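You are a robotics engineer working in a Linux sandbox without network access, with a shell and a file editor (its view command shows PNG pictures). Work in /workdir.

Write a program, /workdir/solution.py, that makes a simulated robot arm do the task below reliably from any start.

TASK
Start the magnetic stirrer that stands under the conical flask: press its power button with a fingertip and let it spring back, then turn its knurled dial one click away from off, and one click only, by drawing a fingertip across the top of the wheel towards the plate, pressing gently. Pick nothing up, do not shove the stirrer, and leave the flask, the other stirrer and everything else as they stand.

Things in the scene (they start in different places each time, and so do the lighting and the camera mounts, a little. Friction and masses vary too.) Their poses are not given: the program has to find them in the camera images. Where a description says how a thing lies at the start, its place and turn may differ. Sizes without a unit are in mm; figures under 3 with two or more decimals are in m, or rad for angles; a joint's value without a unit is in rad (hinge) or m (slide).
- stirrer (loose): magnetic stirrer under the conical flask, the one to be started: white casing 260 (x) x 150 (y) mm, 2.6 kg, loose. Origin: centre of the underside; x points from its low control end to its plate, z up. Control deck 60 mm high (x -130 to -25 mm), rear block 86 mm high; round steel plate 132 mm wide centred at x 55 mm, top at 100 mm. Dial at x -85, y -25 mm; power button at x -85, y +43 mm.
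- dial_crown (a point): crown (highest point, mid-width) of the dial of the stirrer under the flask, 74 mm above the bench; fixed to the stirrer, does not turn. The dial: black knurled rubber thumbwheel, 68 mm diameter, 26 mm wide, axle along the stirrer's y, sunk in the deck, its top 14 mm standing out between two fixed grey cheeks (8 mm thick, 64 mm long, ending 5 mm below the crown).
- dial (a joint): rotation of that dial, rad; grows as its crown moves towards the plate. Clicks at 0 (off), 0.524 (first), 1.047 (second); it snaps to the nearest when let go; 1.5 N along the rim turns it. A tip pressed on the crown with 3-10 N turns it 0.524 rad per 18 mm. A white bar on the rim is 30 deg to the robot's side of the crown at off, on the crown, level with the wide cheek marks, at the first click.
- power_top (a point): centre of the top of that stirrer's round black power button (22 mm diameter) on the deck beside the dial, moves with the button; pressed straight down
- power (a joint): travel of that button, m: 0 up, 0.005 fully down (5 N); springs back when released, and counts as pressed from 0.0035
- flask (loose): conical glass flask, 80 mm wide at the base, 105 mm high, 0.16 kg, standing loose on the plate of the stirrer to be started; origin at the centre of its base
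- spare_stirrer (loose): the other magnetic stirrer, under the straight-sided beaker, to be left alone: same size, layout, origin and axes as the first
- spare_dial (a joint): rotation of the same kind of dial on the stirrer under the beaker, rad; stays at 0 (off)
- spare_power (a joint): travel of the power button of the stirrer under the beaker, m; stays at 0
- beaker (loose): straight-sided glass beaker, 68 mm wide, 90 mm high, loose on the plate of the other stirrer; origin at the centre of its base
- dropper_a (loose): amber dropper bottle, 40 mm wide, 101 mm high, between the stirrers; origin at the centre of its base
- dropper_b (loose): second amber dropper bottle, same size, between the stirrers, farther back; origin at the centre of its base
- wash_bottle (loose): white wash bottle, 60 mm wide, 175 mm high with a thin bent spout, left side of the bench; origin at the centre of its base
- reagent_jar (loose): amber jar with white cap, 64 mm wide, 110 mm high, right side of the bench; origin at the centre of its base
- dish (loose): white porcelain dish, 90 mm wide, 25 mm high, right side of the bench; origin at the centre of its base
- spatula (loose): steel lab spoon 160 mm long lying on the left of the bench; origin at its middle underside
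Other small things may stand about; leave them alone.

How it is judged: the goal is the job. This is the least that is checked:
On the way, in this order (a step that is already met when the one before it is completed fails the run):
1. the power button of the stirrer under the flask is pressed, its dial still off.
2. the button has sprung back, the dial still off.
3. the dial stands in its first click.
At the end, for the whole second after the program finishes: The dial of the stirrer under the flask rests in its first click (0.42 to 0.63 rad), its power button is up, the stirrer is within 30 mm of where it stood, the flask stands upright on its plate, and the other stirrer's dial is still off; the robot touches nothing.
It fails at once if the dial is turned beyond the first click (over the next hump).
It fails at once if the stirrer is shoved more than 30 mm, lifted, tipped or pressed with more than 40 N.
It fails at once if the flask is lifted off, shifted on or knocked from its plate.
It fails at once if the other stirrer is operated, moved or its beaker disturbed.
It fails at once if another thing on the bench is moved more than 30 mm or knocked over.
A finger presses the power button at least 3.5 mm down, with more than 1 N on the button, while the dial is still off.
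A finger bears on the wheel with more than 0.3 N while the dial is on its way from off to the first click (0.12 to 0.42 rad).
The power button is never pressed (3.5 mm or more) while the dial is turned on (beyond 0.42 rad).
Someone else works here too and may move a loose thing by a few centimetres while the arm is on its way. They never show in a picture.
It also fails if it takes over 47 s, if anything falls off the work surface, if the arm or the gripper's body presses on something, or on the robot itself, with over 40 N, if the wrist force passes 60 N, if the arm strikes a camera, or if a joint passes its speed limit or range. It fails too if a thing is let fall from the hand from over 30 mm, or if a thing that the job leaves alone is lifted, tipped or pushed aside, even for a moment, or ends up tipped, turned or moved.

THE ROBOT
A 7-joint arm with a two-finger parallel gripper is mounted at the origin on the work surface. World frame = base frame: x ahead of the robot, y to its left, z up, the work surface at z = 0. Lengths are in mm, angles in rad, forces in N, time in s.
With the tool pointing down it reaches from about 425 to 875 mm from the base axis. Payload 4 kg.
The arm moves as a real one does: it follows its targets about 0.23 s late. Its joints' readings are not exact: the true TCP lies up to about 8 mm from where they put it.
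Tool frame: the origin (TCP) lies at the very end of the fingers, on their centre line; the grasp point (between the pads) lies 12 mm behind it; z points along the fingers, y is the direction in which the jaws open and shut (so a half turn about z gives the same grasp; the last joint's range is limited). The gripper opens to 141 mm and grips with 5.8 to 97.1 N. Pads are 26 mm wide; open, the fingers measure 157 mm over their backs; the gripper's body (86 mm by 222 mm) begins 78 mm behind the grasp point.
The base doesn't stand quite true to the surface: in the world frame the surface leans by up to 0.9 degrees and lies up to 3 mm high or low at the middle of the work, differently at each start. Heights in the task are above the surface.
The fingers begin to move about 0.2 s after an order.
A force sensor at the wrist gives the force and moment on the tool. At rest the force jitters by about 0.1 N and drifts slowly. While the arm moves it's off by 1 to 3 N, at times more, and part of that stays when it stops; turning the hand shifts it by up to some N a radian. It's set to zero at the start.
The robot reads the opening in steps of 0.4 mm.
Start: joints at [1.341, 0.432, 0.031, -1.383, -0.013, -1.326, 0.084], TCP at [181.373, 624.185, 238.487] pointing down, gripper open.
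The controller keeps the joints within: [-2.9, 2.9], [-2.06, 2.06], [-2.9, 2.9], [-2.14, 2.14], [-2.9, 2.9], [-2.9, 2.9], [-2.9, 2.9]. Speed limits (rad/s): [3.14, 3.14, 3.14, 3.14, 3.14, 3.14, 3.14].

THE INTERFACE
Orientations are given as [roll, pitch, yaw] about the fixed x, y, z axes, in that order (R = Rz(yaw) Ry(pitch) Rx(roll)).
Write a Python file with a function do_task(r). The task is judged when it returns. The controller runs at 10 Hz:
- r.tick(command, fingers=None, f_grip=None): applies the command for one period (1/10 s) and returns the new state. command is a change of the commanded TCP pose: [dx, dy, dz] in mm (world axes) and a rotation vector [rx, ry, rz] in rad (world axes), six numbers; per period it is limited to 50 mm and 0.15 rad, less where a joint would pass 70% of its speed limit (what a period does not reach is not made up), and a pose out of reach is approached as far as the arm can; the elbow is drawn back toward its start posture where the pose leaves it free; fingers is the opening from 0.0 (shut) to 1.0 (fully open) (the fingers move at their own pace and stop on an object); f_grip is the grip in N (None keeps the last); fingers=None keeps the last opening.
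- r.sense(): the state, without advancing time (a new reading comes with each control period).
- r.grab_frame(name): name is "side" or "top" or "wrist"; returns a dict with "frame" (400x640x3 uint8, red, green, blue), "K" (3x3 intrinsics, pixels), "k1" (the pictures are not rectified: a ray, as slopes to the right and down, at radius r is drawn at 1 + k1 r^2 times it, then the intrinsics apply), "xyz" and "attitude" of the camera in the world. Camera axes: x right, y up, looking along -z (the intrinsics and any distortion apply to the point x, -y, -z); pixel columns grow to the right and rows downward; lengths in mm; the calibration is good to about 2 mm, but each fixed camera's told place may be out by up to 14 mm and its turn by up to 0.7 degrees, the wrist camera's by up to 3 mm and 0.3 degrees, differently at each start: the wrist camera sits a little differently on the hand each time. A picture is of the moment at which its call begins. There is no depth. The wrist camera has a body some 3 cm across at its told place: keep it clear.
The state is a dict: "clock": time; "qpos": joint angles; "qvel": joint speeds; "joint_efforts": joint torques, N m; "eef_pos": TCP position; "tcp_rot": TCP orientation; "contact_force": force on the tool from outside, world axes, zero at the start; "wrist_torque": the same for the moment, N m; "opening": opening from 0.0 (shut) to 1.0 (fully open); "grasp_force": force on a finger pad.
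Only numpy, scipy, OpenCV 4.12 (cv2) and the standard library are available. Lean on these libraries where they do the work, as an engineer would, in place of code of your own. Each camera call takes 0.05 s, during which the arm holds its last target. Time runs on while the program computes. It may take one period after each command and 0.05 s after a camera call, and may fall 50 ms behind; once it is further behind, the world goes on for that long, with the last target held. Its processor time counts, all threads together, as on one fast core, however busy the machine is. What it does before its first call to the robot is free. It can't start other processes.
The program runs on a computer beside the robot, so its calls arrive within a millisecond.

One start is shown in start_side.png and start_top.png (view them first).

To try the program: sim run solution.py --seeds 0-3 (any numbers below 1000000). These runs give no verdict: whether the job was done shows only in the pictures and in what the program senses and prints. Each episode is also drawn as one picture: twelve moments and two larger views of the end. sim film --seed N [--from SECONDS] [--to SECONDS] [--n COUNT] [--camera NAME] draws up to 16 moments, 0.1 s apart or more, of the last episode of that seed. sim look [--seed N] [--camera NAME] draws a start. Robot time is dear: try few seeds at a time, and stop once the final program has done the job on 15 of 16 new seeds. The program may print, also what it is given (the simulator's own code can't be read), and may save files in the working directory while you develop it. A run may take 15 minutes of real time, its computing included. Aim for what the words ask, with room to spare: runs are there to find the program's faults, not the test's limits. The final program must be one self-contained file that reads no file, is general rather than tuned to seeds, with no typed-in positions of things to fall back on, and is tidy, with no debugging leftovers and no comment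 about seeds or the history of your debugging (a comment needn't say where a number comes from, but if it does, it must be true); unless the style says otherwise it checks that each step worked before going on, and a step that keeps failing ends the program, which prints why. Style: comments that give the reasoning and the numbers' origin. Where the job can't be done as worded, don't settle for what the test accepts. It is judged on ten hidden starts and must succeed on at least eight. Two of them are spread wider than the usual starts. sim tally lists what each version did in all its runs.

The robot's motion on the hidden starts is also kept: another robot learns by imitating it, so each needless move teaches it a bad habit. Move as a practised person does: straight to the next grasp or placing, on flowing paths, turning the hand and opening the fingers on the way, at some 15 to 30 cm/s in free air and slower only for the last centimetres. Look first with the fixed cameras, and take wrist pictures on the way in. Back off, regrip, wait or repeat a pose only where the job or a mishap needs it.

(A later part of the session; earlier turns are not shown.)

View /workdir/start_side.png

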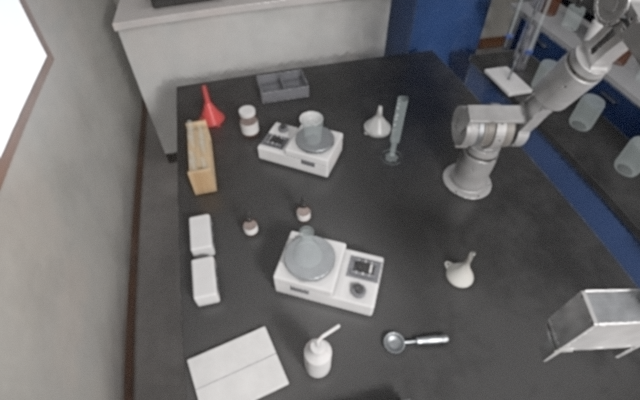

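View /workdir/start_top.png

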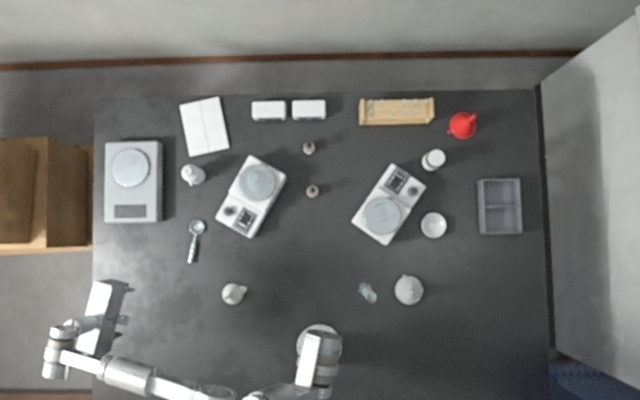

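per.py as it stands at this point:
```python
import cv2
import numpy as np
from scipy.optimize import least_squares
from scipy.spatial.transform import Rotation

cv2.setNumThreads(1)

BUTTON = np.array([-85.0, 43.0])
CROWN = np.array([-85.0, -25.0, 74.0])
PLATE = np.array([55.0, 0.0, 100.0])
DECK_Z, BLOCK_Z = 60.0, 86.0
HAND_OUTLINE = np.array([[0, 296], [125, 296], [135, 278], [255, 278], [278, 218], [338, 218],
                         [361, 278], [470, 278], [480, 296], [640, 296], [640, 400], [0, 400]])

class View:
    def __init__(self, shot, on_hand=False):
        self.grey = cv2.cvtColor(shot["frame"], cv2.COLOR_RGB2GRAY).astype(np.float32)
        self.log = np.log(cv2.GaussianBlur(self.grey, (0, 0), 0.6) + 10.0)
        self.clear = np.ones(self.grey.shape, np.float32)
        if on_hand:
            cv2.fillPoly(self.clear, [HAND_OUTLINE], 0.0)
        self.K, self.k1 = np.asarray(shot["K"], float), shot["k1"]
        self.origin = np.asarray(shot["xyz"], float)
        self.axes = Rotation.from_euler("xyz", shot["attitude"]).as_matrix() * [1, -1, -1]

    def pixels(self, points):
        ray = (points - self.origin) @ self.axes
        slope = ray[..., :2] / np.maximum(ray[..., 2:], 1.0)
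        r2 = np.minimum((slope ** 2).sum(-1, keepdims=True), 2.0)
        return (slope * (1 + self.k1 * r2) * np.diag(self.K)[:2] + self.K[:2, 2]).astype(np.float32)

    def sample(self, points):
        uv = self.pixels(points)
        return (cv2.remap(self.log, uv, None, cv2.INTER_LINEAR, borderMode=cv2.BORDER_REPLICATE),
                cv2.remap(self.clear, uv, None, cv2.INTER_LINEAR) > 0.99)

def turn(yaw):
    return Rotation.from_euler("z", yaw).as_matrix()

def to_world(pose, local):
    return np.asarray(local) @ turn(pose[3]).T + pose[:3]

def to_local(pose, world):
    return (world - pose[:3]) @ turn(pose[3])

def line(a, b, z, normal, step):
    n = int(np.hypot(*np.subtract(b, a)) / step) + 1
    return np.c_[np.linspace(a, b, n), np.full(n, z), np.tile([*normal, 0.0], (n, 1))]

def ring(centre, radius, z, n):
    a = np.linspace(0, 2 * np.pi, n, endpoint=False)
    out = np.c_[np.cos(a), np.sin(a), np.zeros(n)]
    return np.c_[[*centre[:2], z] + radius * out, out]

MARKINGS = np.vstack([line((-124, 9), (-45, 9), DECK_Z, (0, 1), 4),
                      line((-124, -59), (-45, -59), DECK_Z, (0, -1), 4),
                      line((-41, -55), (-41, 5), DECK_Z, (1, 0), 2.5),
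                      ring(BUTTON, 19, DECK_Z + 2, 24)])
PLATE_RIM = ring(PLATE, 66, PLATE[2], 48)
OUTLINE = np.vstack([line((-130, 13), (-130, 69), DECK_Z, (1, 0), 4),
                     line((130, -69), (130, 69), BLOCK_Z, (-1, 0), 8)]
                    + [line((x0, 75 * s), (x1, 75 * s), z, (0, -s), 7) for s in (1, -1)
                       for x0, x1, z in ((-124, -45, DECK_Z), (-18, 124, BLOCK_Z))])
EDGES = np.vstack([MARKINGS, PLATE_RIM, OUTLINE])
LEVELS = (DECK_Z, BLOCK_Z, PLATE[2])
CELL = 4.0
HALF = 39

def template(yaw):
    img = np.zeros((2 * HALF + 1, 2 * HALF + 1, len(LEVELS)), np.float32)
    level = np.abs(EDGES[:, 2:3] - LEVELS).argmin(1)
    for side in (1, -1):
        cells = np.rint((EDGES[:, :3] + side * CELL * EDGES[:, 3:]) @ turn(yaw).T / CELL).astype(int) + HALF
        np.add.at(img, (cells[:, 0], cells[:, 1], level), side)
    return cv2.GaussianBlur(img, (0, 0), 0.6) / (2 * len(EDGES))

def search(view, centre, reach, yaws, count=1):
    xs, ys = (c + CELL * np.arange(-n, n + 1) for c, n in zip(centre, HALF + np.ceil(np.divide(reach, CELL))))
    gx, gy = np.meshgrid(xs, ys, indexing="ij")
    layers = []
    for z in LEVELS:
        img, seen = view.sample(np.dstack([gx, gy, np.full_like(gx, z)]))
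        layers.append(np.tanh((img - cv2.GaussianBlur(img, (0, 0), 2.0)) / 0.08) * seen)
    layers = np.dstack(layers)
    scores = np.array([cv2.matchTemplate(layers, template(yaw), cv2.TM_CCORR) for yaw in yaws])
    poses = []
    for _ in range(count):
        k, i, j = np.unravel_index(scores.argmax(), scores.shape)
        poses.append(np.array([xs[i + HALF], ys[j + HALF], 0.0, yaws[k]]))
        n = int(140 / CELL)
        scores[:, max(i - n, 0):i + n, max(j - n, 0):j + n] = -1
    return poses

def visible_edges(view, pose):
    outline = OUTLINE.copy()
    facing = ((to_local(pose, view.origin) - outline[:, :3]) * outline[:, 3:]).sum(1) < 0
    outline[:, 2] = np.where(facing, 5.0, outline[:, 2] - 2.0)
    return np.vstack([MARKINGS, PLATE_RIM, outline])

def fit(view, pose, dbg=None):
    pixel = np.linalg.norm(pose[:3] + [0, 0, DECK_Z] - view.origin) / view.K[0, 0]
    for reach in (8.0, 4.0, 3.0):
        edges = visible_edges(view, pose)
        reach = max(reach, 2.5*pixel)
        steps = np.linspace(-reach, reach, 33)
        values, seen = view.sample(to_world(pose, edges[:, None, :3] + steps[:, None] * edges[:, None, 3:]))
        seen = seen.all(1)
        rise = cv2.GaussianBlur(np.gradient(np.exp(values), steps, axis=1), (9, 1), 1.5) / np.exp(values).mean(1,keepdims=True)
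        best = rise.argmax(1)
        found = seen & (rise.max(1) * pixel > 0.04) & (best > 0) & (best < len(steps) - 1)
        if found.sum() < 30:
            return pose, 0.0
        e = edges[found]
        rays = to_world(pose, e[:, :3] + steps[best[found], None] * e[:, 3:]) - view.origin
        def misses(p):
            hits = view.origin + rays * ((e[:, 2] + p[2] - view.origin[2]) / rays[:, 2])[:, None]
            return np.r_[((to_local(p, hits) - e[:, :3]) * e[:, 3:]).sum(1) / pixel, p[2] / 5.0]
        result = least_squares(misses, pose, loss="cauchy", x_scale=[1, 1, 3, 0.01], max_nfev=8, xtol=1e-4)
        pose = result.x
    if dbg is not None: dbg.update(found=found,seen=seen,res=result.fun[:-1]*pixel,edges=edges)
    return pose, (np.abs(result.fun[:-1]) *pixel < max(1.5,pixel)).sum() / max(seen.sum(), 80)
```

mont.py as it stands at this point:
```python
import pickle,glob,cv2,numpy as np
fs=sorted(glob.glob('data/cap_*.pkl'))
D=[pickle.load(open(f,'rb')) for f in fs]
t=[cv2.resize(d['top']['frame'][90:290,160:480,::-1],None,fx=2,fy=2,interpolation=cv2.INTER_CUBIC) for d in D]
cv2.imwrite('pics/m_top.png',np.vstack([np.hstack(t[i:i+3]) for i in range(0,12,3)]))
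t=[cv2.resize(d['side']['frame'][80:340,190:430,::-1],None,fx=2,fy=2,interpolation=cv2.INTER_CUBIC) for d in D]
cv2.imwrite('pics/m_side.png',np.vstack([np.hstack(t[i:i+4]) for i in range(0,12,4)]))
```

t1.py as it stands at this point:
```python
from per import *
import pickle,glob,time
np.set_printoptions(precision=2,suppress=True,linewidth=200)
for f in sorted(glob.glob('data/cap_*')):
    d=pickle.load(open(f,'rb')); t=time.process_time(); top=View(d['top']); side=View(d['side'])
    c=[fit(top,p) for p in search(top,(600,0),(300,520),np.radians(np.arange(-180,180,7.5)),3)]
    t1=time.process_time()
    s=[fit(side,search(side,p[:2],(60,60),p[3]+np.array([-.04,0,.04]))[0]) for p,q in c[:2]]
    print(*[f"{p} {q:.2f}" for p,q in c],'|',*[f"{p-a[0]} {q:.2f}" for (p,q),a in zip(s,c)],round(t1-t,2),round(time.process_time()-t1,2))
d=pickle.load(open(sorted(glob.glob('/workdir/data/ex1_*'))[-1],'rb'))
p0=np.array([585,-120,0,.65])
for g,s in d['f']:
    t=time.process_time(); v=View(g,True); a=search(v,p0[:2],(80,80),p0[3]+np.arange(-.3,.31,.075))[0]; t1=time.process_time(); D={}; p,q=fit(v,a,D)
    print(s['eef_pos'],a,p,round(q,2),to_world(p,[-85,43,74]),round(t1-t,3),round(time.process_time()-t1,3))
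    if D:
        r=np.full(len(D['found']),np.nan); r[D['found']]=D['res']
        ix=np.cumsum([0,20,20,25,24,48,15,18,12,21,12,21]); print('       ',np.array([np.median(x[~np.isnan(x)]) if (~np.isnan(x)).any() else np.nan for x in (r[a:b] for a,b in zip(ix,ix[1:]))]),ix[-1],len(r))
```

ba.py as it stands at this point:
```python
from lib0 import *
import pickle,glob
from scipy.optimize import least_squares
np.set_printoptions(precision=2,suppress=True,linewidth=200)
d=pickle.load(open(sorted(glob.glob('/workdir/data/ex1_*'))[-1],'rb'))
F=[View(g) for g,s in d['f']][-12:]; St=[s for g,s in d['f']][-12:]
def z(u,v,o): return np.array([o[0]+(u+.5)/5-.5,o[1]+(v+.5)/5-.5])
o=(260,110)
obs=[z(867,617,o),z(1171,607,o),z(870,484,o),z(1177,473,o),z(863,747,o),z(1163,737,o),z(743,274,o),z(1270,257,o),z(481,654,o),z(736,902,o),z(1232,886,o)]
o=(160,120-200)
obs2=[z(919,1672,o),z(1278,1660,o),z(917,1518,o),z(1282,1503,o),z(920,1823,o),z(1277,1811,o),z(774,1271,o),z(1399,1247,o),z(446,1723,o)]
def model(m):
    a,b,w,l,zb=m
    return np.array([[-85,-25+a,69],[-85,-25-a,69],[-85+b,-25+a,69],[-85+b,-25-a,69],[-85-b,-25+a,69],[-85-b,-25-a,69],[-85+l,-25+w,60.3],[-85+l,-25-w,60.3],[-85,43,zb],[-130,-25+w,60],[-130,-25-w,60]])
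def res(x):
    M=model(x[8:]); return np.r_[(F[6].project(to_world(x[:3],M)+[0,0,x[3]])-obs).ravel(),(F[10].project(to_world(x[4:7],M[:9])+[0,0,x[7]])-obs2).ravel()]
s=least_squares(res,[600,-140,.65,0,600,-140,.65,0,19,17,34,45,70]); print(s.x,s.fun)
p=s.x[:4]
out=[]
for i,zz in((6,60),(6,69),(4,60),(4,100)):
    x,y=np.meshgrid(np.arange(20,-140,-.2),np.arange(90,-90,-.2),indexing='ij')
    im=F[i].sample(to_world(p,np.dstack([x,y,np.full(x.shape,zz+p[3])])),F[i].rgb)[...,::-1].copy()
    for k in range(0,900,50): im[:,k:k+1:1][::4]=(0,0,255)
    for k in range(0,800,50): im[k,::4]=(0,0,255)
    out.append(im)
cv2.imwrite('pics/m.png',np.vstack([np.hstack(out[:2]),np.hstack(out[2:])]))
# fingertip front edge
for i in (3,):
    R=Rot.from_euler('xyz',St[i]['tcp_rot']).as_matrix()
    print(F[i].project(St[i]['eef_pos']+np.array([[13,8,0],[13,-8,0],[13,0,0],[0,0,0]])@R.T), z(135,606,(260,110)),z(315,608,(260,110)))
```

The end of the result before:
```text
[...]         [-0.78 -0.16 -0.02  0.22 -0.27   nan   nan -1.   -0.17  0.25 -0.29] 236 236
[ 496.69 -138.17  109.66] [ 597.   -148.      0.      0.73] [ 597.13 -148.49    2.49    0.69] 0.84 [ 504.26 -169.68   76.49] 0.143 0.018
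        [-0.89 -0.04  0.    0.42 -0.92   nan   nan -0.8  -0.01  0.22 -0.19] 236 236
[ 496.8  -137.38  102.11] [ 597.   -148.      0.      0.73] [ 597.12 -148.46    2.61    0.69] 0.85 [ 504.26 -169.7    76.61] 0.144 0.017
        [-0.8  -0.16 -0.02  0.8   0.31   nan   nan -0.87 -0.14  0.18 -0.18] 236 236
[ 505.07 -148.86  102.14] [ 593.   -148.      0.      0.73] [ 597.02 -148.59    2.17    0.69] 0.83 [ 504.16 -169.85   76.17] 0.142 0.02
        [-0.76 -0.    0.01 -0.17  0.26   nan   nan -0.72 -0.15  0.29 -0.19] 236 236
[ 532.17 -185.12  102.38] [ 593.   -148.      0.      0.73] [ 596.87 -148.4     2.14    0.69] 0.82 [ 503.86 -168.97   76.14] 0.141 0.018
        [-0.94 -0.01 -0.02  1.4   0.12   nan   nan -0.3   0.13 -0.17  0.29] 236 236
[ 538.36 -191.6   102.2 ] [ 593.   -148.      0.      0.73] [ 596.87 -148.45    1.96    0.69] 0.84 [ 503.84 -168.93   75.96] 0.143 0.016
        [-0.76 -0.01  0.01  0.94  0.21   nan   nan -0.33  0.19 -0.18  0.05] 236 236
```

```bash
cd /workdir; python3 - <<'E'
import re
s=open('per.py').read()
s=s.replace('''    layers = np.dstack(layers)
    scores = np.array([cv2.matchTemplate(layers, template(yaw), cv2.TM_CCORR) for yaw in yaws])
''','''    scores = np.array([sum(cv2.matchTemplate(layer, t, cv2.TM_CCORR) for layer, t in zip(layers, template(yaw)))
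                       for yaw in yaws])
''').replace("return cv2.GaussianBlur(img, (0, 0), 0.6) / (2 * len(EDGES))","return cv2.split(cv2.GaussianBlur(img, (0, 0), 0.6))")
s=s.replace("(-124, 9), (-45, 9)","(-124, 8.5), (-45, 8.5)").replace("(-124, -59), (-45, -59)","(-124, -58.5), (-45, -58.5)")
s=s.replace("p[2] / 5.0]","p[2] * (0.2 if view.on_hand else 10)]").replace("        self.clear = np.ones","        self.on_hand=on_hand\n        self.clear = np.ones")
s=s.replace('loss="cauchy"','loss="soft_l1"')
open('per.py','w').write(s)
E
cat > t2.py <<'E'
from per import *
import pickle,glob,time
np.set_printoptions(precision=2,suppress=True,linewidth=200)
out=[];R=[]
for f in sorted(glob.glob('data/cap_*')):
    d=pickle.load(open(f,'rb')); t=time.process_time(); top=View(d['top']); side=View(d['side'])
    c=[fit(top,p) for p in search(top,(600,0),(300,520),np.radians(np.arange(-180,180,7.5)),3)]
    t1=time.process_time()
    s=[fit(side,search(side,p[:2],(60,60),p[3]+np.array([-.04,0,.04]))[0]) for p,q in c[:2]]
    print(*[f"{p} {q:.2f}" for p,q in c],'|',*[f"{p-a[0]} {q:.2f}" for (p,q),a in zip(s,c)],round(t1-t,2),round(time.process_time()-t1,2))
    R.append((d,c,s))
    for p,q in s:
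        w=to_world(p,PLATE); u=np.cross([0,0,1],w-side.origin); u/=np.linalg.norm(u)
        a,z=np.meshgrid(np.arange(80,-80,-.5),np.arange(170,-70,-.5))
        im=cv2.remap(d['side']['frame'],side.pixels(w+a[...,None]*u+z[...,None]*[0,0,1]),None,cv2.INTER_CUBIC)[...,::-1].copy()
        im=cv2.normalize(im,None,0,255,cv2.NORM_MINMAX); im[::40,::8]=(0,0,255); im[::8,::40]=(0,0,255)
        out.append(im)
pickle.dump(R,open('data/fits.pk','wb'))
cv2.imwrite('pics/m.png',np.vstack([np.hstack(out[i:i+6]) for i in range(0,24,6)]))
E
python3 t2.py
```

View /workdir/pics/m.png

```text
[ 585.36 -123.6     0.      0.68] 0.83 [559.06 192.61   0.     3.03] 0.80 [773.67 420.3   -0.    -2.87] 0.19 | [  8.61 -25.38  -0.01   0.01] 0.79 [  9.8  -26.35  -0.02   0.01] 0.74 0.45 0.13
[ 618.1  -113.91    0.01   -0.79] 0.84 [622.29 177.3    0.    -0.01] 0.80 [847.93 -42.37   0.    -1.62] 0.29 | [ 4.37 15.52 -0.03 -0.  ] 0.67 [ 1.98  8.56 -0.02  0.  ] 0.86 0.27 0.13
[ 495.47 -189.41    0.01   -1.84] 0.81 [486.96 146.86   0.    -0.64] 0.83 [799.54 401.34  -0.    -2.88] 0.16 | [-8.27  5.36 -0.02  0.01] 0.71 [-13.48  -1.86  -0.02   0.01] 0.75 0.34 0.13
[495.3  256.18   0.    -1.47] 0.83 [ 539.85 -298.29    0.01    0.08] 0.83 [788.04 387.14  -0.    -2.87] 0.18 | [ 2.3  14.84 -0.01 -0.01] 0.81 [-1.47  7.98 -0.01 -0.03] 0.65 0.35 0.14
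[ 543.35 -140.88    0.     -3.04] 0.87 [543.08 169.24   0.    -0.45] 0.78 [836.   404.     0.     0.13] 0.00 | [14.55 -1.89 -0.02  0.03] 0.63 [ 9.21 -3.83 -0.02  0.03] 0.78 0.27 0.14
[ 596.98 -160.44    0.      0.08] 0.87 [566.16 321.4    0.    -0.79] 0.87 [867.3   88.71   0.     1.63] 0.24 | [ 6.9   4.68 -0.01  0.01] 0.67 [-2.95 -0.8  -0.01  0.03] 0.79 0.27 0.14
[ 531.07 -152.03    0.     -0.52] 0.86 [559.46 174.44   0.01  -2.02] 0.87 [849.32 414.53  -0.    -2.86] 0.13 | [ 0.09  6.   -0.02  0.  ] 0.69 [-1.03  4.35 -0.01 -0.  ] 0.84 0.27 0.13
[513.32 261.54  -0.    -0.23] 0.69 [ 594.08 -316.07    0.01    0.92] 0.76 [781.44 391.02  -0.    -2.87] 0.19 | [ 5.52 13.89 -0.   -0.02] 0.79 [-1.21 13.03 -0.01 -0.02] 0.69 0.28 0.13
[614.17 154.56   0.     0.18] 0.78 [ 588.65 -207.82    0.01    0.32] 0.80 [792.36 391.68  -0.    -2.89] 0.17 | [-9.79 -9.89 -0.01  0.01] 0.77 [ -9.38 -14.35  -0.    -0.  ] 0.77 0.27 0.14
[ 632.03 -143.01    0.      0.35] 0.82 [561.87 107.75   0.     1.85] 0.74 [847.37 -43.31  -0.    -1.61] 0.34 | [-6.9  23.44 -0.04  0.02] 0.47 [-9.89 18.11 -0.02  0.01] 0.68 0.28 0.13
[ 480.6  -274.21    0.01    1.74] 0.89 [624.9  172.62   0.    -0.47] 0.81 [847.88 417.04  -0.    -2.89] 0.11 | [ 3.86 11.26 -0.02  0.02] 0.66 [-0.88  8.93 -0.01  0.03] 0.83 0.28 0.13
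[550.17 150.32   0.    -0.55] 0.77 [ 435.17 -248.38    0.01    2.83] 0.82 [764.53 398.29  -0.    -2.88] 0.17 | [31.6  -6.2  -0.01 -0.01] 0.82 [32.35 -8.27 -0.01  0.01] 0.75 0.3 0.16
```

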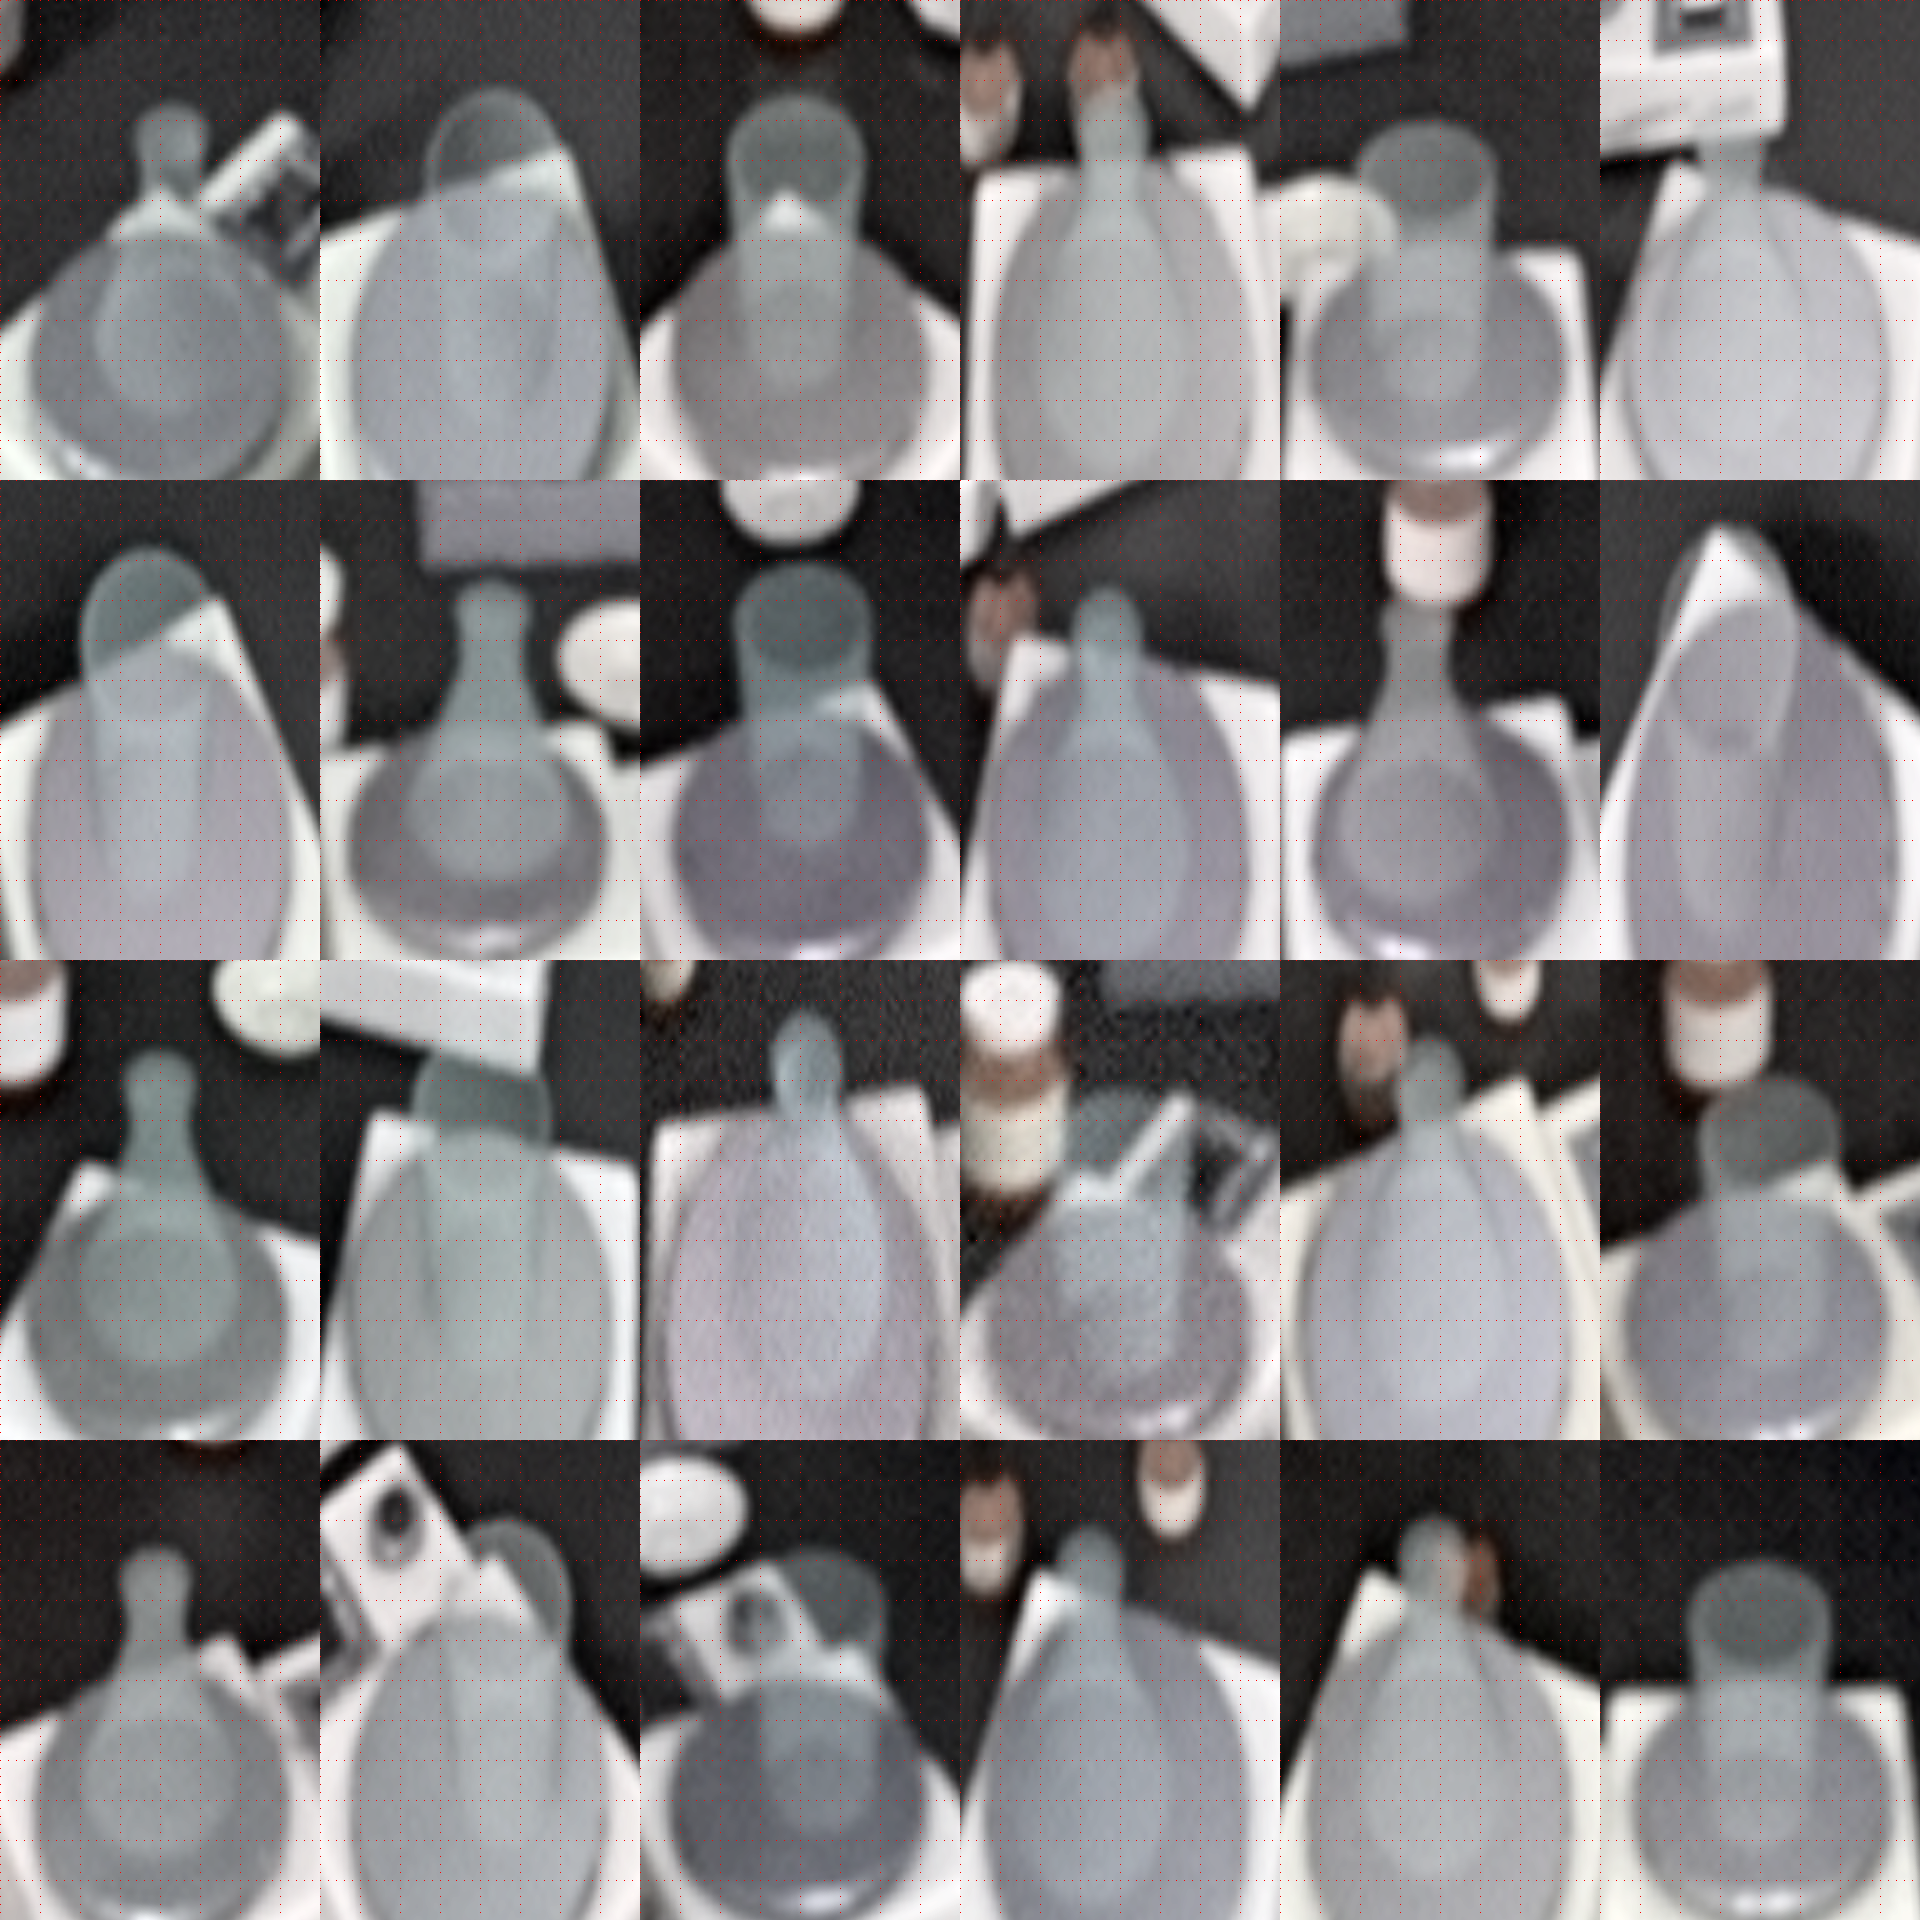

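```bash
cd /workdir; cat >> per.py <<'E'

FLASK = ((37, 0), (39, 8), (14, 70), (14, 98), (17, 105))
BEAKER = ((24, 0), (34, 90))

def glass_score(view, pose, profile):
    foot = to_world(pose, PLATE)
    rings = [view.pixels(foot + ring((0, 0), radius, z, 32)[:, :3]) for radius, z in profile]
    zoom, corner = 4, np.vstack(rings).min(0) - 4
    mask = np.zeros(np.ceil((np.vstack(rings).max(0) + 4 - corner) * zoom).astype(int)[::-1], np.uint8)
    for pair in zip(rings, rings[1:]):
        cv2.fillConvexPoly(mask, cv2.convexHull(np.rint((np.vstack(pair) - corner) * zoom).astype(np.int32)), 1)
    contour = cv2.findContours(mask, cv2.RETR_EXTERNAL, cv2.CHAIN_APPROX_NONE)[0][0][::zoom, 0]
    down, right = np.gradient(cv2.GaussianBlur(mask.astype(np.float32), (0, 0), zoom))
    inward = np.c_[right[contour[:, 1], contour[:, 0]], down[contour[:, 1], contour[:, 0]]]
    inward /= np.linalg.norm(inward, axis=1, keepdims=True)
    span = np.arange(-28, 29, 2.0)
    places = np.array([(x, y, 0) for x in span for y in span if np.hypot(x, y) <= 28]) + foot + [0, 0, 50]
    shifts = view.pixels(places) - view.pixels(foot + [0, 0, 50])
    uv = (contour / zoom + corner + shifts[:, None]).astype(np.float32)
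    slope = cv2.remap(np.dstack(np.gradient(cv2.GaussianBlur(view.log, (0, 0), SG))[::-1]), uv, None, cv2.INTER_LINEAR)
    along = (slope * inward).sum(-1)
    return (along * np.abs(along) / ((slope ** 2).sum(-1) + EPS ** 2)).mean(1).max()
SG=.6;EPS=.01
E
cat > t3.py <<'E'
import per; from per import *
import pickle,time
np.set_printoptions(precision=2,suppress=True,linewidth=200)
R=pickle.load(open('data/fits.pk','rb')); lab=[0,1,1,1,1,0,0,0,0,0,1,0]
for per.SG,per.EPS in ((.6,.01),(.6,.005),(.3,.01),(.6,.02)):
  print(per.SG,per.EPS)
  for (d,c,s),l in zip(R,lab):
    o=[]; t=time.process_time()
    for v,ps in((View(d['side']),s),(View(d['top']),c)):
        o.append(np.array([[glass_score(v,ps[k][0],g) for g in(FLASK,BEAKER)] for k in(l,1-l)]).ravel())
    print(*o,np.array([x@[1,-1,-1,1] for x in o]),round(time.process_time()-t,2))
E
python3 t3.py
```

```text
0.6 0.01
[0.72 0.42 0.43 0.58] [0.28 0.11 0.47 0.3 ] [0.45 0.01] 0.15
[0.68 0.3  0.51 0.92] [0.2  0.36 0.22 0.17] [ 0.78 -0.22] 0.12
[0.26 0.28 0.33 0.75] [0.2  0.24 0.4  0.37] [ 0.4  -0.07] 0.14
[0.91 0.46 0.29 0.67] [0.34 0.32 0.43 0.18] [ 0.83 -0.23] 0.12
[0.7  0.34 0.48 0.85] [0.15 0.26 0.46 0.46] [ 0.73 -0.11] 0.14
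[0.75 0.34 0.36 0.79] [0.32 0.46 0.33 0.26] [ 0.83 -0.22] 0.12
[0.87 0.42 0.29 0.31] [0.24 0.45 0.35 0.22] [ 0.47 -0.34] 0.14
[0.56 0.38 0.42 0.7 ] [0.31 0.38 0.29 0.32] [ 0.46 -0.03] 0.12
[0.35 0.28 0.31 0.65] [0.2  0.27 0.3  0.29] [ 0.41 -0.08] 0.13
[0.84 0.39 0.35 0.53] [0.25 0.36 0.48 0.3 ] [ 0.65 -0.29] 0.11
[0.69 0.48 0.49 0.8 ] [0.22 0.36 0.37 0.3 ] [ 0.52 -0.21] 0.14
[0.54 0.46 0.39 0.86] [0.31 0.27 0.33 0.33] [0.55 0.05] 0.11
0.6 0.005
[0.76 0.47 0.51 0.67] [0.31 0.16 0.52 0.32] [ 0.46 -0.05] 0.14
[0.79 0.34 0.55 0.95] [0.25 0.43 0.28 0.21] [ 0.85 -0.25] 0.12
[0.33 0.26 0.37 0.78] [0.19 0.31 0.47 0.45] [ 0.47 -0.15] 0.14
[0.92 0.52 0.34 0.75] [0.41 0.41 0.5  0.2 ] [ 0.82 -0.31] 0.12
[0.78 0.42 0.51 0.87] [0.13 0.3  0.51 0.51] [ 0.73 -0.17] 0.14
[0.79 0.41 0.42 0.86] [0.34 0.54 0.44 0.29] [ 0.82 -0.34] 0.12
[0.91 0.45 0.37 0.35] [0.29 0.61 0.43 0.27] [ 0.43 -0.48] 0.14
[0.6  0.43 0.44 0.72] [0.37 0.44 0.43 0.37] [ 0.44 -0.14] 0.12
[0.42 0.37 0.37 0.71] [0.26 0.29 0.47 0.31] [ 0.39 -0.19] 0.14
[0.9  0.43 0.4  0.64] [0.32 0.45 0.55 0.39] [ 0.7  -0.28] 0.12
[0.79 0.52 0.54 0.83] [0.26 0.48 0.51 0.44] [ 0.56 -0.29] 0.14
[0.66 0.52 0.45 0.91] [0.35 0.32 0.39 0.36] [ 0.6 -0. ] 0.11
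0.3 0.01
[0.73 0.42 0.43 0.6 ] [0.3  0.12 0.45 0.28] [0.48 0.01] 0.14
[0.69 0.3  0.49 0.93] [0.2  0.34 0.26 0.21] [ 0.82 -0.19] 0.11
[0.26 0.26 0.33 0.76] [0.2  0.24 0.39 0.36] [ 0.43 -0.08] 0.13
[0.91 0.47 0.29 0.68] [0.35 0.32 0.42 0.18] [ 0.83 -0.21] 0.12
[0.72 0.34 0.47 0.85] [0.17 0.27 0.48 0.47] [ 0.76 -0.11] 0.14
[0.76 0.36 0.36 0.8 ] [0.33 0.5  0.34 0.25] [ 0.84 -0.26] 0.11
[0.88 0.41 0.29 0.31] [0.24 0.48 0.34 0.23] [ 0.49 -0.34] 0.13
[0.57 0.37 0.42 0.69] [0.33 0.39 0.3  0.33] [ 0.47 -0.04] 0.11
[0.35 0.29 0.28 0.67] [0.21 0.27 0.3  0.29] [ 0.45 -0.07] 0.14
[0.86 0.38 0.34 0.54] [0.26 0.38 0.48 0.28] [ 0.68 -0.32] 0.11
[0.71 0.47 0.48 0.8 ] [0.21 0.38 0.39 0.3 ] [ 0.57 -0.26] 0.14
[0.56 0.45 0.39 0.87] [0.31 0.27 0.34 0.32] [0.59 0.03] 0.12
0.6 0.02
[0.63 0.34 0.32 0.46] [0.25 0.12 0.37 0.22] [ 0.43 -0.01] 0.14
[0.5  0.26 0.43 0.83] [0.15 0.3  0.16 0.16] [ 0.65 -0.14] 0.12
[0.23 0.28 0.26 0.67] [0.2  0.19 0.32 0.31] [0.37 0.01] 0.14
[0.86 0.39 0.22 0.55] [0.23 0.24 0.34 0.15] [ 0.8  -0.19] 0.11
[0.53 0.3  0.42 0.78] [0.15 0.22 0.35 0.36] [ 0.59 -0.07] 0.14
[0.65 0.24 0.32 0.66] [0.24 0.31 0.26 0.23] [ 0.74 -0.1 ] 0.11
[0.77 0.37 0.19 0.24] [0.17 0.26 0.24 0.16] [ 0.44 -0.17] 0.14
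[0.52 0.31 0.36 0.63] [0.21 0.27 0.22 0.24] [ 0.49 -0.04] 0.1
[0.27 0.22 0.26 0.53] [0.19 0.25 0.25 0.24] [ 0.33 -0.06] 0.12
[0.72 0.33 0.29 0.43] [0.18 0.23 0.36 0.18] [ 0.53 -0.22] 0.11
[0.5  0.4  0.38 0.71] [0.17 0.24 0.22 0.18] [ 0.44 -0.11] 0.12
[0.39 0.36 0.29 0.73] [0.26 0.22 0.3  0.29] [0.47 0.04] 0.1
```

```bash
cd /workdir; cat > t3.py <<'E'
import per; from per import *
import pickle,time
np.set_printoptions(precision=2,suppress=True,linewidth=200)
R=pickle.load(open('data/fits.pk','rb')); lab=[0,1,1,1,1,0,0,0,0,0,1,0]
for a,k,per.SG,per.EPS in ((1,0,.6,.007),(1,2,.8,.01),(1,4,.8,.015),(0,1,1.,.002),(0,1,1.5,.002)):
  M=[]
  for (d,c,s),l in zip(R,lab):
    o=[]
    for n,ps in(('side',s),('top',c)):
        v=View(d[n]); L=np.log(d[n]['frame'].astype(np.float32)+10); v.log=a*v.log+k*(L[...,1]-L[...,0])
        o.append(np.array([[glass_score(v,ps[k][0],g) for g in(FLASK,BEAKER)] for k in(l,1-l)]).ravel())
    M.append([x@[1,-1,-1,1] for x in o])
  print(a,k,per.SG,per.EPS); print(np.array(M).T)
E
python3 t3.py
```

```text
1 0 0.6 0.007
[[ 0.45  0.83  0.44  0.82  0.73  0.83  0.46  0.45  0.41  0.68  0.54  0.59]
 [-0.01 -0.23 -0.12 -0.27 -0.13 -0.29 -0.43 -0.06 -0.11 -0.29 -0.26  0.03]]
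1 2 0.8 0.01
[[ 0.45  0.84  0.36  0.88  0.76  0.8   0.55  0.51  0.51  0.62  0.51  0.57]
 [-0.01 -0.13 -0.1  -0.3  -0.1  -0.11 -0.22 -0.09 -0.05 -0.21 -0.19  0.03]]
1 4 0.8 0.015
[[ 0.47  0.84  0.33  0.87  0.81  0.76  0.66  0.56  0.55  0.57  0.5   0.56]
 [-0.03 -0.1  -0.06 -0.23  0.   -0.04 -0.11 -0.06  0.   -0.17 -0.11  0.  ]]
0 1 1.0 0.002
[[ 0.44  0.74  0.41  0.44  0.74  0.29  0.65  0.44  0.55  0.2   0.43  0.57]
 [ 0.08 -0.01  0.01 -0.02 -0.03  0.03 -0.03  0.02  0.03 -0.01  0.06  0.05]]
0 1 1.5 0.002
[[ 0.46  0.71  0.41  0.41  0.7   0.24  0.61  0.4   0.51  0.21  0.42  0.57]
 [ 0.04 -0.02  0.02 -0.03 -0.03  0.01 -0.05  0.01  0.01 -0.    0.05  0.03]]
```

```bash
cd /workdir; cat > ex2.py <<'E'
import pickle,time
exec(open('/workdir/per.py').read())
np.set_printoptions(precision=2,suppress=True,linewidth=200)
def do_task(r):
    log={'f':[],'s':[]}
    top=View(r.grab_frame('top'))
    c=[fit(top,p)[0] for p in search(top,(600,0),(300,520),np.radians(np.arange(-180,180,7.5)),2)]
    p=min(c,key=lambda p:abs(p[3]))
    cmd=[np.array([181.373, 624.185, 238.487]),Rotation.from_euler('xyz',[np.pi,0,1.289])]
    def step(Pn,Rn=None,show=''):
        Rn=cmd[1] if Rn is None else Rn
        s=r.tick(np.r_[Pn-cmd[0],(Rn*cmd[1].inv()).as_rotvec()],fingers=0.); cmd[:]=Pn,Rn
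        if show: print(show,round(s['clock'],2),to_local(p,Pn),to_local(p,s['eef_pos']),s['contact_force']@turn(p[3]),s['wrist_torque']@turn(p[3]))
        return s
    def go(P,n,show=''):
        P0,R0=cmd; rv=(Rotation.from_euler('xyz',[np.pi,0,p[3]])*R0.inv()).as_rotvec()
        for i in range(1,n+1):
            u=i/n; u=u*u*(3-2*u); s=step(P0+(P-P0)*u,Rotation.from_rotvec(rv*u)*R0,show)
        return s
    def look():
        g=r.grab_frame('wrist'); log['f'].append(g); v=View(g,True); a,q=fit(v,search(v,p[:2],(70,70),p[3]+np.arange(-.15,.2,.075))[0]); print(a,q); return a
    go(np.array([380,450,260.]),12)
    go(to_world(p,[-95,43,240]),25); p=look()
    go(to_world(p,[-85,43,110]),12); p=look()
    go(to_world(p,[-85,43,88]),6); s=go(cmd[0],4,'h'); f0=s['contact_force']
    for i in range(40):
        s=step(cmd[0]-[0,0,.8],show='dn')
        if s['contact_force'][2]-f0[2]>7: break
    go(cmd[0],8,'hold')
    go(to_world(p,[-85,43,92]),6,'up'); p=look()
    go(to_world(p,[-94,-25,90]),8); go(to_world(p,[-94,-25,82]),4); s=go(cmd[0],3,'h'); f0=s['contact_force']
    for i in range(40):
        s=step(cmd[0]-[0,0,.5],show='dn')
        if s['contact_force'][2]-f0[2]>3: break
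    go(cmd[0],8,'hold')
    for i in range(18): step(cmd[0]+turn(p[3])[:,0],show='draw')
    go(cmd[0],5,'hold')
    go(cmd[0]+[0,0,15],5,'up'); go(to_world(p,[-115,-25,130]),8); go(cmd[0],3); look()
    pickle.dump(log,open('data/ex2_%d.pkl'%time.time_ns(),'wb'))
E
sim run ex2.py --seeds 1
```

```text
seed 1: ran (18.01 s, 0.06 s of it while the program computed)
  peaks (forces smoothed over 0.04 s; joint_speed as a share of its limit): {'wrist_N': 28.58, 'joint_speed': 0.26}
  printed:
    [ 597.08 -149.46    0.51    0.69] 0.8647058823529412
    [ 596.67 -148.42    2.45    0.69] 0.875
    h 5.81 [-85.  43.  88.] [-84.9   43.03  91.13] [-1.31  0.56 -0.27] [-0.    0.03 -0.  ]
    h 5.91 [-85.  43.  88.] [-84.92  43.09  89.32] [-1.04  1.06 -0.27] [-0.01  0.02  0.  ]
    h 6.01 [-85.  43.  88.] [-84.93  43.05  88.39] [-1.22  0.88  0.1 ] [-0.    0.02  0.01]
    h 6.11 [-85.  43.  88.] [-85.08  43.15  87.61] [-0.93  0.96  0.08] [0.   0.03 0.01]
    dn 6.21 [-85.   43.   87.2] [-85.21  43.2   86.95] [-1.12  0.94  0.22] [-0.    0.03  0.  ]
    dn 6.31 [-85.   43.   86.4] [-85.31  43.3   86.24] [-1.13  0.86  0.  ] [0.   0.03 0.01]
    dn 6.41 [-85.   43.   85.6] [-85.37  43.34  85.49] [-1.11  0.95 -0.  ] [-0.01  0.02  0.  ]
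    dn 6.51 [-85.   43.   84.8] [-85.27  43.24  85.25] [-1.03  0.63  0.07] [-0.01  0.03  0.01]
    dn 6.61 [-85.  43.  84.] [-85.16  43.14  85.  ] [-0.96  0.82 -0.09] [-0.01  0.03  0.02]
    dn 6.71 [-85.   43.   83.2] [-85.08  43.07  84.55] [-1.29  0.78  0.55] [0.01 0.04 0.  ]
    dn 6.81 [-85.   43.   82.4] [-85.11  43.05  84.2 ] [-0.76  0.98  1.45] [0.02 0.03 0.01]
    dn 6.91 [-85.   43.   81.6] [-85.09  43.1   83.53] [-0.98  0.94  1.95] [0.03 0.04 0.01]
    dn 7.01 [-85.   43.   80.8] [-85.09  43.06  82.89] [-0.84  0.7   2.58] [ 0.02  0.02 -0.  ]
    dn 7.11 [-85.  43.  80.] [-85.16  43.07  82.22] [-0.72  0.94  3.17] [0.02 0.05 0.  ]
    dn 7.21 [-85.   43.   79.2] [-85.1   43.06  81.57] [-1.17  0.68  3.34] [ 0.01  0.06 -0.  ]
    dn 7.31 [-85.   43.   78.4] [-85.08  43.04  80.95] [-1.23  0.7   4.06] [0.01 0.05 0.  ]
    dn 7.41 [-85.   43.   77.6] [-85.12  43.05  80.33] [-1.36  0.51  4.52] [-0.    0.06  0.01]
    dn 7.51 [-85.   43.   76.8] [-85.09  43.03  79.7 ] [-1.66  1.04  5.  ] [ 0.08  0.12 -0.  ]
    dn 7.61 [-85.  43.  76.] [-85.08  43.01  79.35] [-1.83  2.52 10.24] [0.41 0.2  0.01]
    hold 7.71 [-85.  43.  76.] [-85.1   43.05  79.2 ] [-2.46  3.52 15.48] [0.67 0.39 0.01]
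    hold 7.81 [-85.  43.  76.] [-85.1   42.99  79.14] [-2.98  4.47 19.89] [0.92 0.51 0.  ]
    hold 7.91 [-85.  43.  76.] [-85.05  42.97  79.04] [-3.6   5.24 23.35] [1.14 0.63 0.  ]
    hold 8.01 [-85.  43.  76.] [-85.07  43.    78.97] [-4.21  6.26 26.76] [ 1.37  0.76 -0.  ]
    hold 8.11 [-85.  43.  76.] [-85.08  42.96  78.96] [-4.54  6.58 27.89] [1.47 0.84 0.  ]
    hold 8.21 [-85.  43.  76.] [-85.06  42.98  78.95] [-4.43  6.55 27.84] [1.45 0.81 0.01]
    hold 8.31 [-85.  43.  76.] [-85.07  42.94  78.97] [-4.31  6.42 27.87] [1.42 0.8  0.  ]
    hold 8.41 [-85.  43.  76.] [-85.04  42.96  78.98] [-4.27  6.31 27.69] [ 1.38  0.79 -0.  ]
    up 8.51 [-85.    43.    77.19] [-85.05  42.96  78.98] [-4.3   6.07 27.41] [1.37 0.78 0.  ]
    up 8.61 [-85.    43.    80.15] [-85.06  42.93  79.08] [-4.19  5.76 24.16] [1.24 0.78 0.  ]
    up 8.71 [-85.  43.  84.] [-85.06  42.93  79.25] [-3.88  4.79 15.66] [1.02 0.69 0.01]
    up 8.81 [-85.    43.    87.85] [-85.11  42.98  79.72] [-0.92  1.08  4.41] [0.13 0.06 0.01]
    up 8.91 [-85.    43.    90.81] [-85.1   43.01  81.57] [-1.35  0.81  2.98] [-0.01  0.    0.  ]
    up 9.01 [-85.  43.  92.] [-85.2   43.14  84.79] [-0.46 -0.61 -0.01] [-0.14 -0.03  0.01]
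    [ 597.05 -148.27    2.98    0.69] 0.8660714285714286
    h 10.36 [-94. -25.  82.] [-93.51 -25.4   85.  ] [-0.76  0.27  0.14] [-0.01  0.03 -0.  ]
    h 10.46 [-94. -25.  82.] [-92.78 -26.29  84.22] [-0.72  0.49  0.44] [-0.01  0.02  0.01]
    h 10.56 [-94. -25.  82.] [-92.8  -26.3   83.42] [-0.97  0.57 -0.18] [0.01 0.03 0.01]
    dn 10.66 [-94.  -25.   81.5] [-93.26 -25.78  82.77] [-0.93  0.64  0.11] [-0.    0.04  0.  ]
    dn 10.76 [-94. -25.  81.] [-93.54 -25.44  82.22] [-0.94  0.68 -0.17] [-0.    0.03 -0.01]
    dn 10.86 [-94.  -25.   80.5] [-93.72 -25.25  81.74] [-0.67  0.61  0.2 ] [-0.    0.03 -0.  ]
    dn 10.96 [-94. -25.  80.] [-93.81 -25.15  81.29] [-0.61  0.55  0.28] [0.   0.03 0.01]
    dn 11.06 [-94.  -25.   79.5] [-93.93 -25.11  80.73] [-0.88  0.68  0.09] [-0.01  0.04  0.01]
    dn 11.16 [-94. -25.  79.] [-93.96 -25.05  80.12] [-0.72  0.44 -0.26] [0.   0.04 0.  ]
    dn 11.26 [-94.  -25.   78.5] [-94.04 -25.04  79.57] [-0.76  0.43  0.09] [-0.01  0.04  0.  ]
    dn 11.36 [-94. -25.  78.] [-93.99 -24.98  79.07] [-0.73  0.42  0.07] [-0.01  0.04  0.  ]
    dn 11.46 [-94.  -25.   77.5] [-94.01 -25.01  78.6 ] [-0.88  0.35  0.07] [-0.01  0.04  0.  ]
    dn 11.56 [-94. -25.  77.] [-94.   -25.01  78.1 ] [-0.9   0.34  0.07] [-0.02  0.03  0.  ]
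    dn 11.66 [-94.  -25.   76.5] [-94.   -25.04  77.64] [-1.05  0.27  0.06] [-0.01  0.04  0.01]
    dn 11.76 [-94. -25.  76.] [-94.03 -25.02  77.09] [-0.83  0.37  0.29] [-0.    0.03 -0.  ]
    dn 11.86 [-94.  -25.   75.5] [-94.   -25.03  76.98] [-0.92  0.67  2.8 ] [ 0.05 -0.02  0.  ]
    dn 11.96 [-94. -25.  75.] [-94.07 -25.03  76.9 ] [-0.85  0.54  5.22] [ 0.06 -0.05  0.01]
    hold 12.06 [-94. -25.  75.] [-94.19 -25.01  76.8 ] [-0.84  0.61  7.36] [ 0.06 -0.06  0.  ]
    hold 12.16 [-94. -25.  75.] [-94.24 -25.03  76.75] [-0.92  0.98  8.83] [ 0.17 -0.05  0.  ]
    hold 12.26 [-94. -25.  75.] [-94.24 -25.05  76.71] [-1.04  1.42 10.09] [ 0.25 -0.03  0.01]
    hold 12.36 [-94. -25.  75.] [-94.24 -25.09  76.69] [-1.2   1.61 11.08] [ 0.3  -0.    0.01]
    hold 12.46 [-94. -25.  75.] [-94.2  -25.08  76.67] [-1.56  1.89 12.15] [0.39 0.02 0.01]
    hold 12.56 [-94. -25.  75.] [-94.24 -25.09  76.61] [-1.54  2.11 13.09] [0.47 0.04 0.02]
    hold 12.66 [-94. -25.  75.] [-94.22 -25.14  76.61] [-1.84  2.56 14.11] [0.53 0.07 0.02]
    hold 12.76 [-94. -25.  75.] [-94.22 -25.11  76.57] [-1.89  2.89 15.03] [0.59 0.11 0.02]
    draw 12.86 [-93. -25.  75.] [-94.2  -25.1   76.52] [-2.13  3.16 15.79] [0.66 0.13 0.02]
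    draw 12.96 [-92. -25.  75.] [-94.07 -25.12  76.53] [-2.15  3.14 16.36] [0.67 0.18 0.02]
    draw 13.06 [-91. -25.  75.] [-93.72 -25.13  76.54] [-2.41  2.83 16.71] [0.6  0.19 0.03]
    draw 13.16 [-90. -25.  75.] [-93.46 -25.1   76.54] [-2.51  2.9  17.35] [0.59 0.2  0.03]
    draw 13.26 [-89. -25.  75.] [-93.3  -25.13  76.53] [-2.54  3.08 17.93] [0.63 0.25 0.03]
    draw 13.36 [-88. -25.  75.] [-92.92 -25.09  76.54] [-2.53  2.76 18.07] [0.6  0.24 0.03]
    draw 13.46 [-87. -25.  75.] [-92.17 -25.08  76.6 ] [-2.56  2.6  16.63] [0.55 0.27 0.03]
    draw 13.56 [-86. -25.  75.] [-91.29 -25.09  76.6 ] [-2.58  2.9  17.37] [0.61 0.3  0.03]
    draw 13.66 [-85. -25.  75.] [-90.4  -25.13  76.63] [-2.56  2.81 17.16] [0.6  0.34 0.03]
    draw 13.76 [-84. -25.  75.] [-89.48 -25.14  76.63] [-2.59  3.02 17.13] [0.61 0.36 0.02]
    draw 13.86 [-83. -25.  75.] [-88.45 -25.12  76.6 ] [-2.37  3.1  16.52] [0.61 0.35 0.02]
    draw 13.96 [-82. -25.  75.] [-87.29 -25.13  76.64] [-2.3   3.39 16.78] [0.61 0.3  0.02]
    draw 14.06 [-81. -25.  75.] [-85.97 -25.13  76.62] [-1.85  2.85 16.6 ] [0.58 0.21 0.02]
    draw 14.16 [-80. -25.  75.] [-84.49 -25.12  76.63] [-1.13  2.58 16.56] [ 0.47  0.1  -0.  ]
    draw 14.26 [-79. -25.  75.] [-82.27 -25.08  76.68] [-1.01  0.71 14.98] [ 0.09 -0.02  0.  ]
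    draw 14.36 [-78. -25.  75.] [-79.77 -25.1   76.72] [-1.03  0.74 14.27] [ 0.02  0.01 -0.  ]
    draw 14.46 [-77. -25.  75.] [-77.63 -25.07  76.74] [-0.88  0.81 13.6 ] [-0.06  0.13 -0.  ]
    draw 14.56 [-76. -25.  75.] [-76.92 -25.06  76.69] [-1.15  0.6  13.91] [-0.05  0.19 -0.  ]
    hold 14.66 [-76. -25.  75.] [-76.9  -25.11  76.71] [-0.8   0.7  14.11] [0.02 0.08 0.01]
    hold 14.76 [-76. -25.  75.] [-76.87 -25.16  76.73] [-0.93  1.16 14.57] [0.12 0.14 0.01]
    hold 14.86 [-76. -25.  75.] [-76.88 -25.12  76.66] [-1.21  1.14 14.8 ] [ 0.13  0.19 -0.  ]
    hold 14.96 [-76. -25.  75.] [-76.88 -25.13  76.67] [-1.22  1.3  14.78] [0.15 0.19 0.01]
    hold 15.06 [-76. -25.  75.] [-76.84 -25.16  76.69] [-1.19  1.3  14.96] [ 0.17  0.21 -0.  ]
    up 15.16 [-76.   -25.    76.56] [-76.87 -25.14  76.66] [-1.27  1.31 15.18] [ 0.16  0.2  -0.01]
    up 15.26 [-76.   -25.    80.28] [-76.83 -25.13  76.74] [-0.93  0.66 12.92] [-0.01  0.12  0.01]
    up 15.36 [-76.   -25.    84.72] [-76.84 -25.13  76.82] [-0.9   0.46  9.38] [-0.03  0.06  0.  ]
    up 15.46 [-76.   -25.    88.44] [-76.93 -25.04  77.07] [-0.34 -1.34  1.77] [-0.44 -0.09  0.02]
    up 15.56 [-76. -25.  90.] [-79.1  -22.23  78.69] [-1.88  0.35 -0.62] [-0.02  0.11  0.  ]
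    [ 597.4  -148.67    1.76    0.68] 0.903448275862069
seed 1 drawn, picture: /workdir/pics/film_14_1.png
1 run
```

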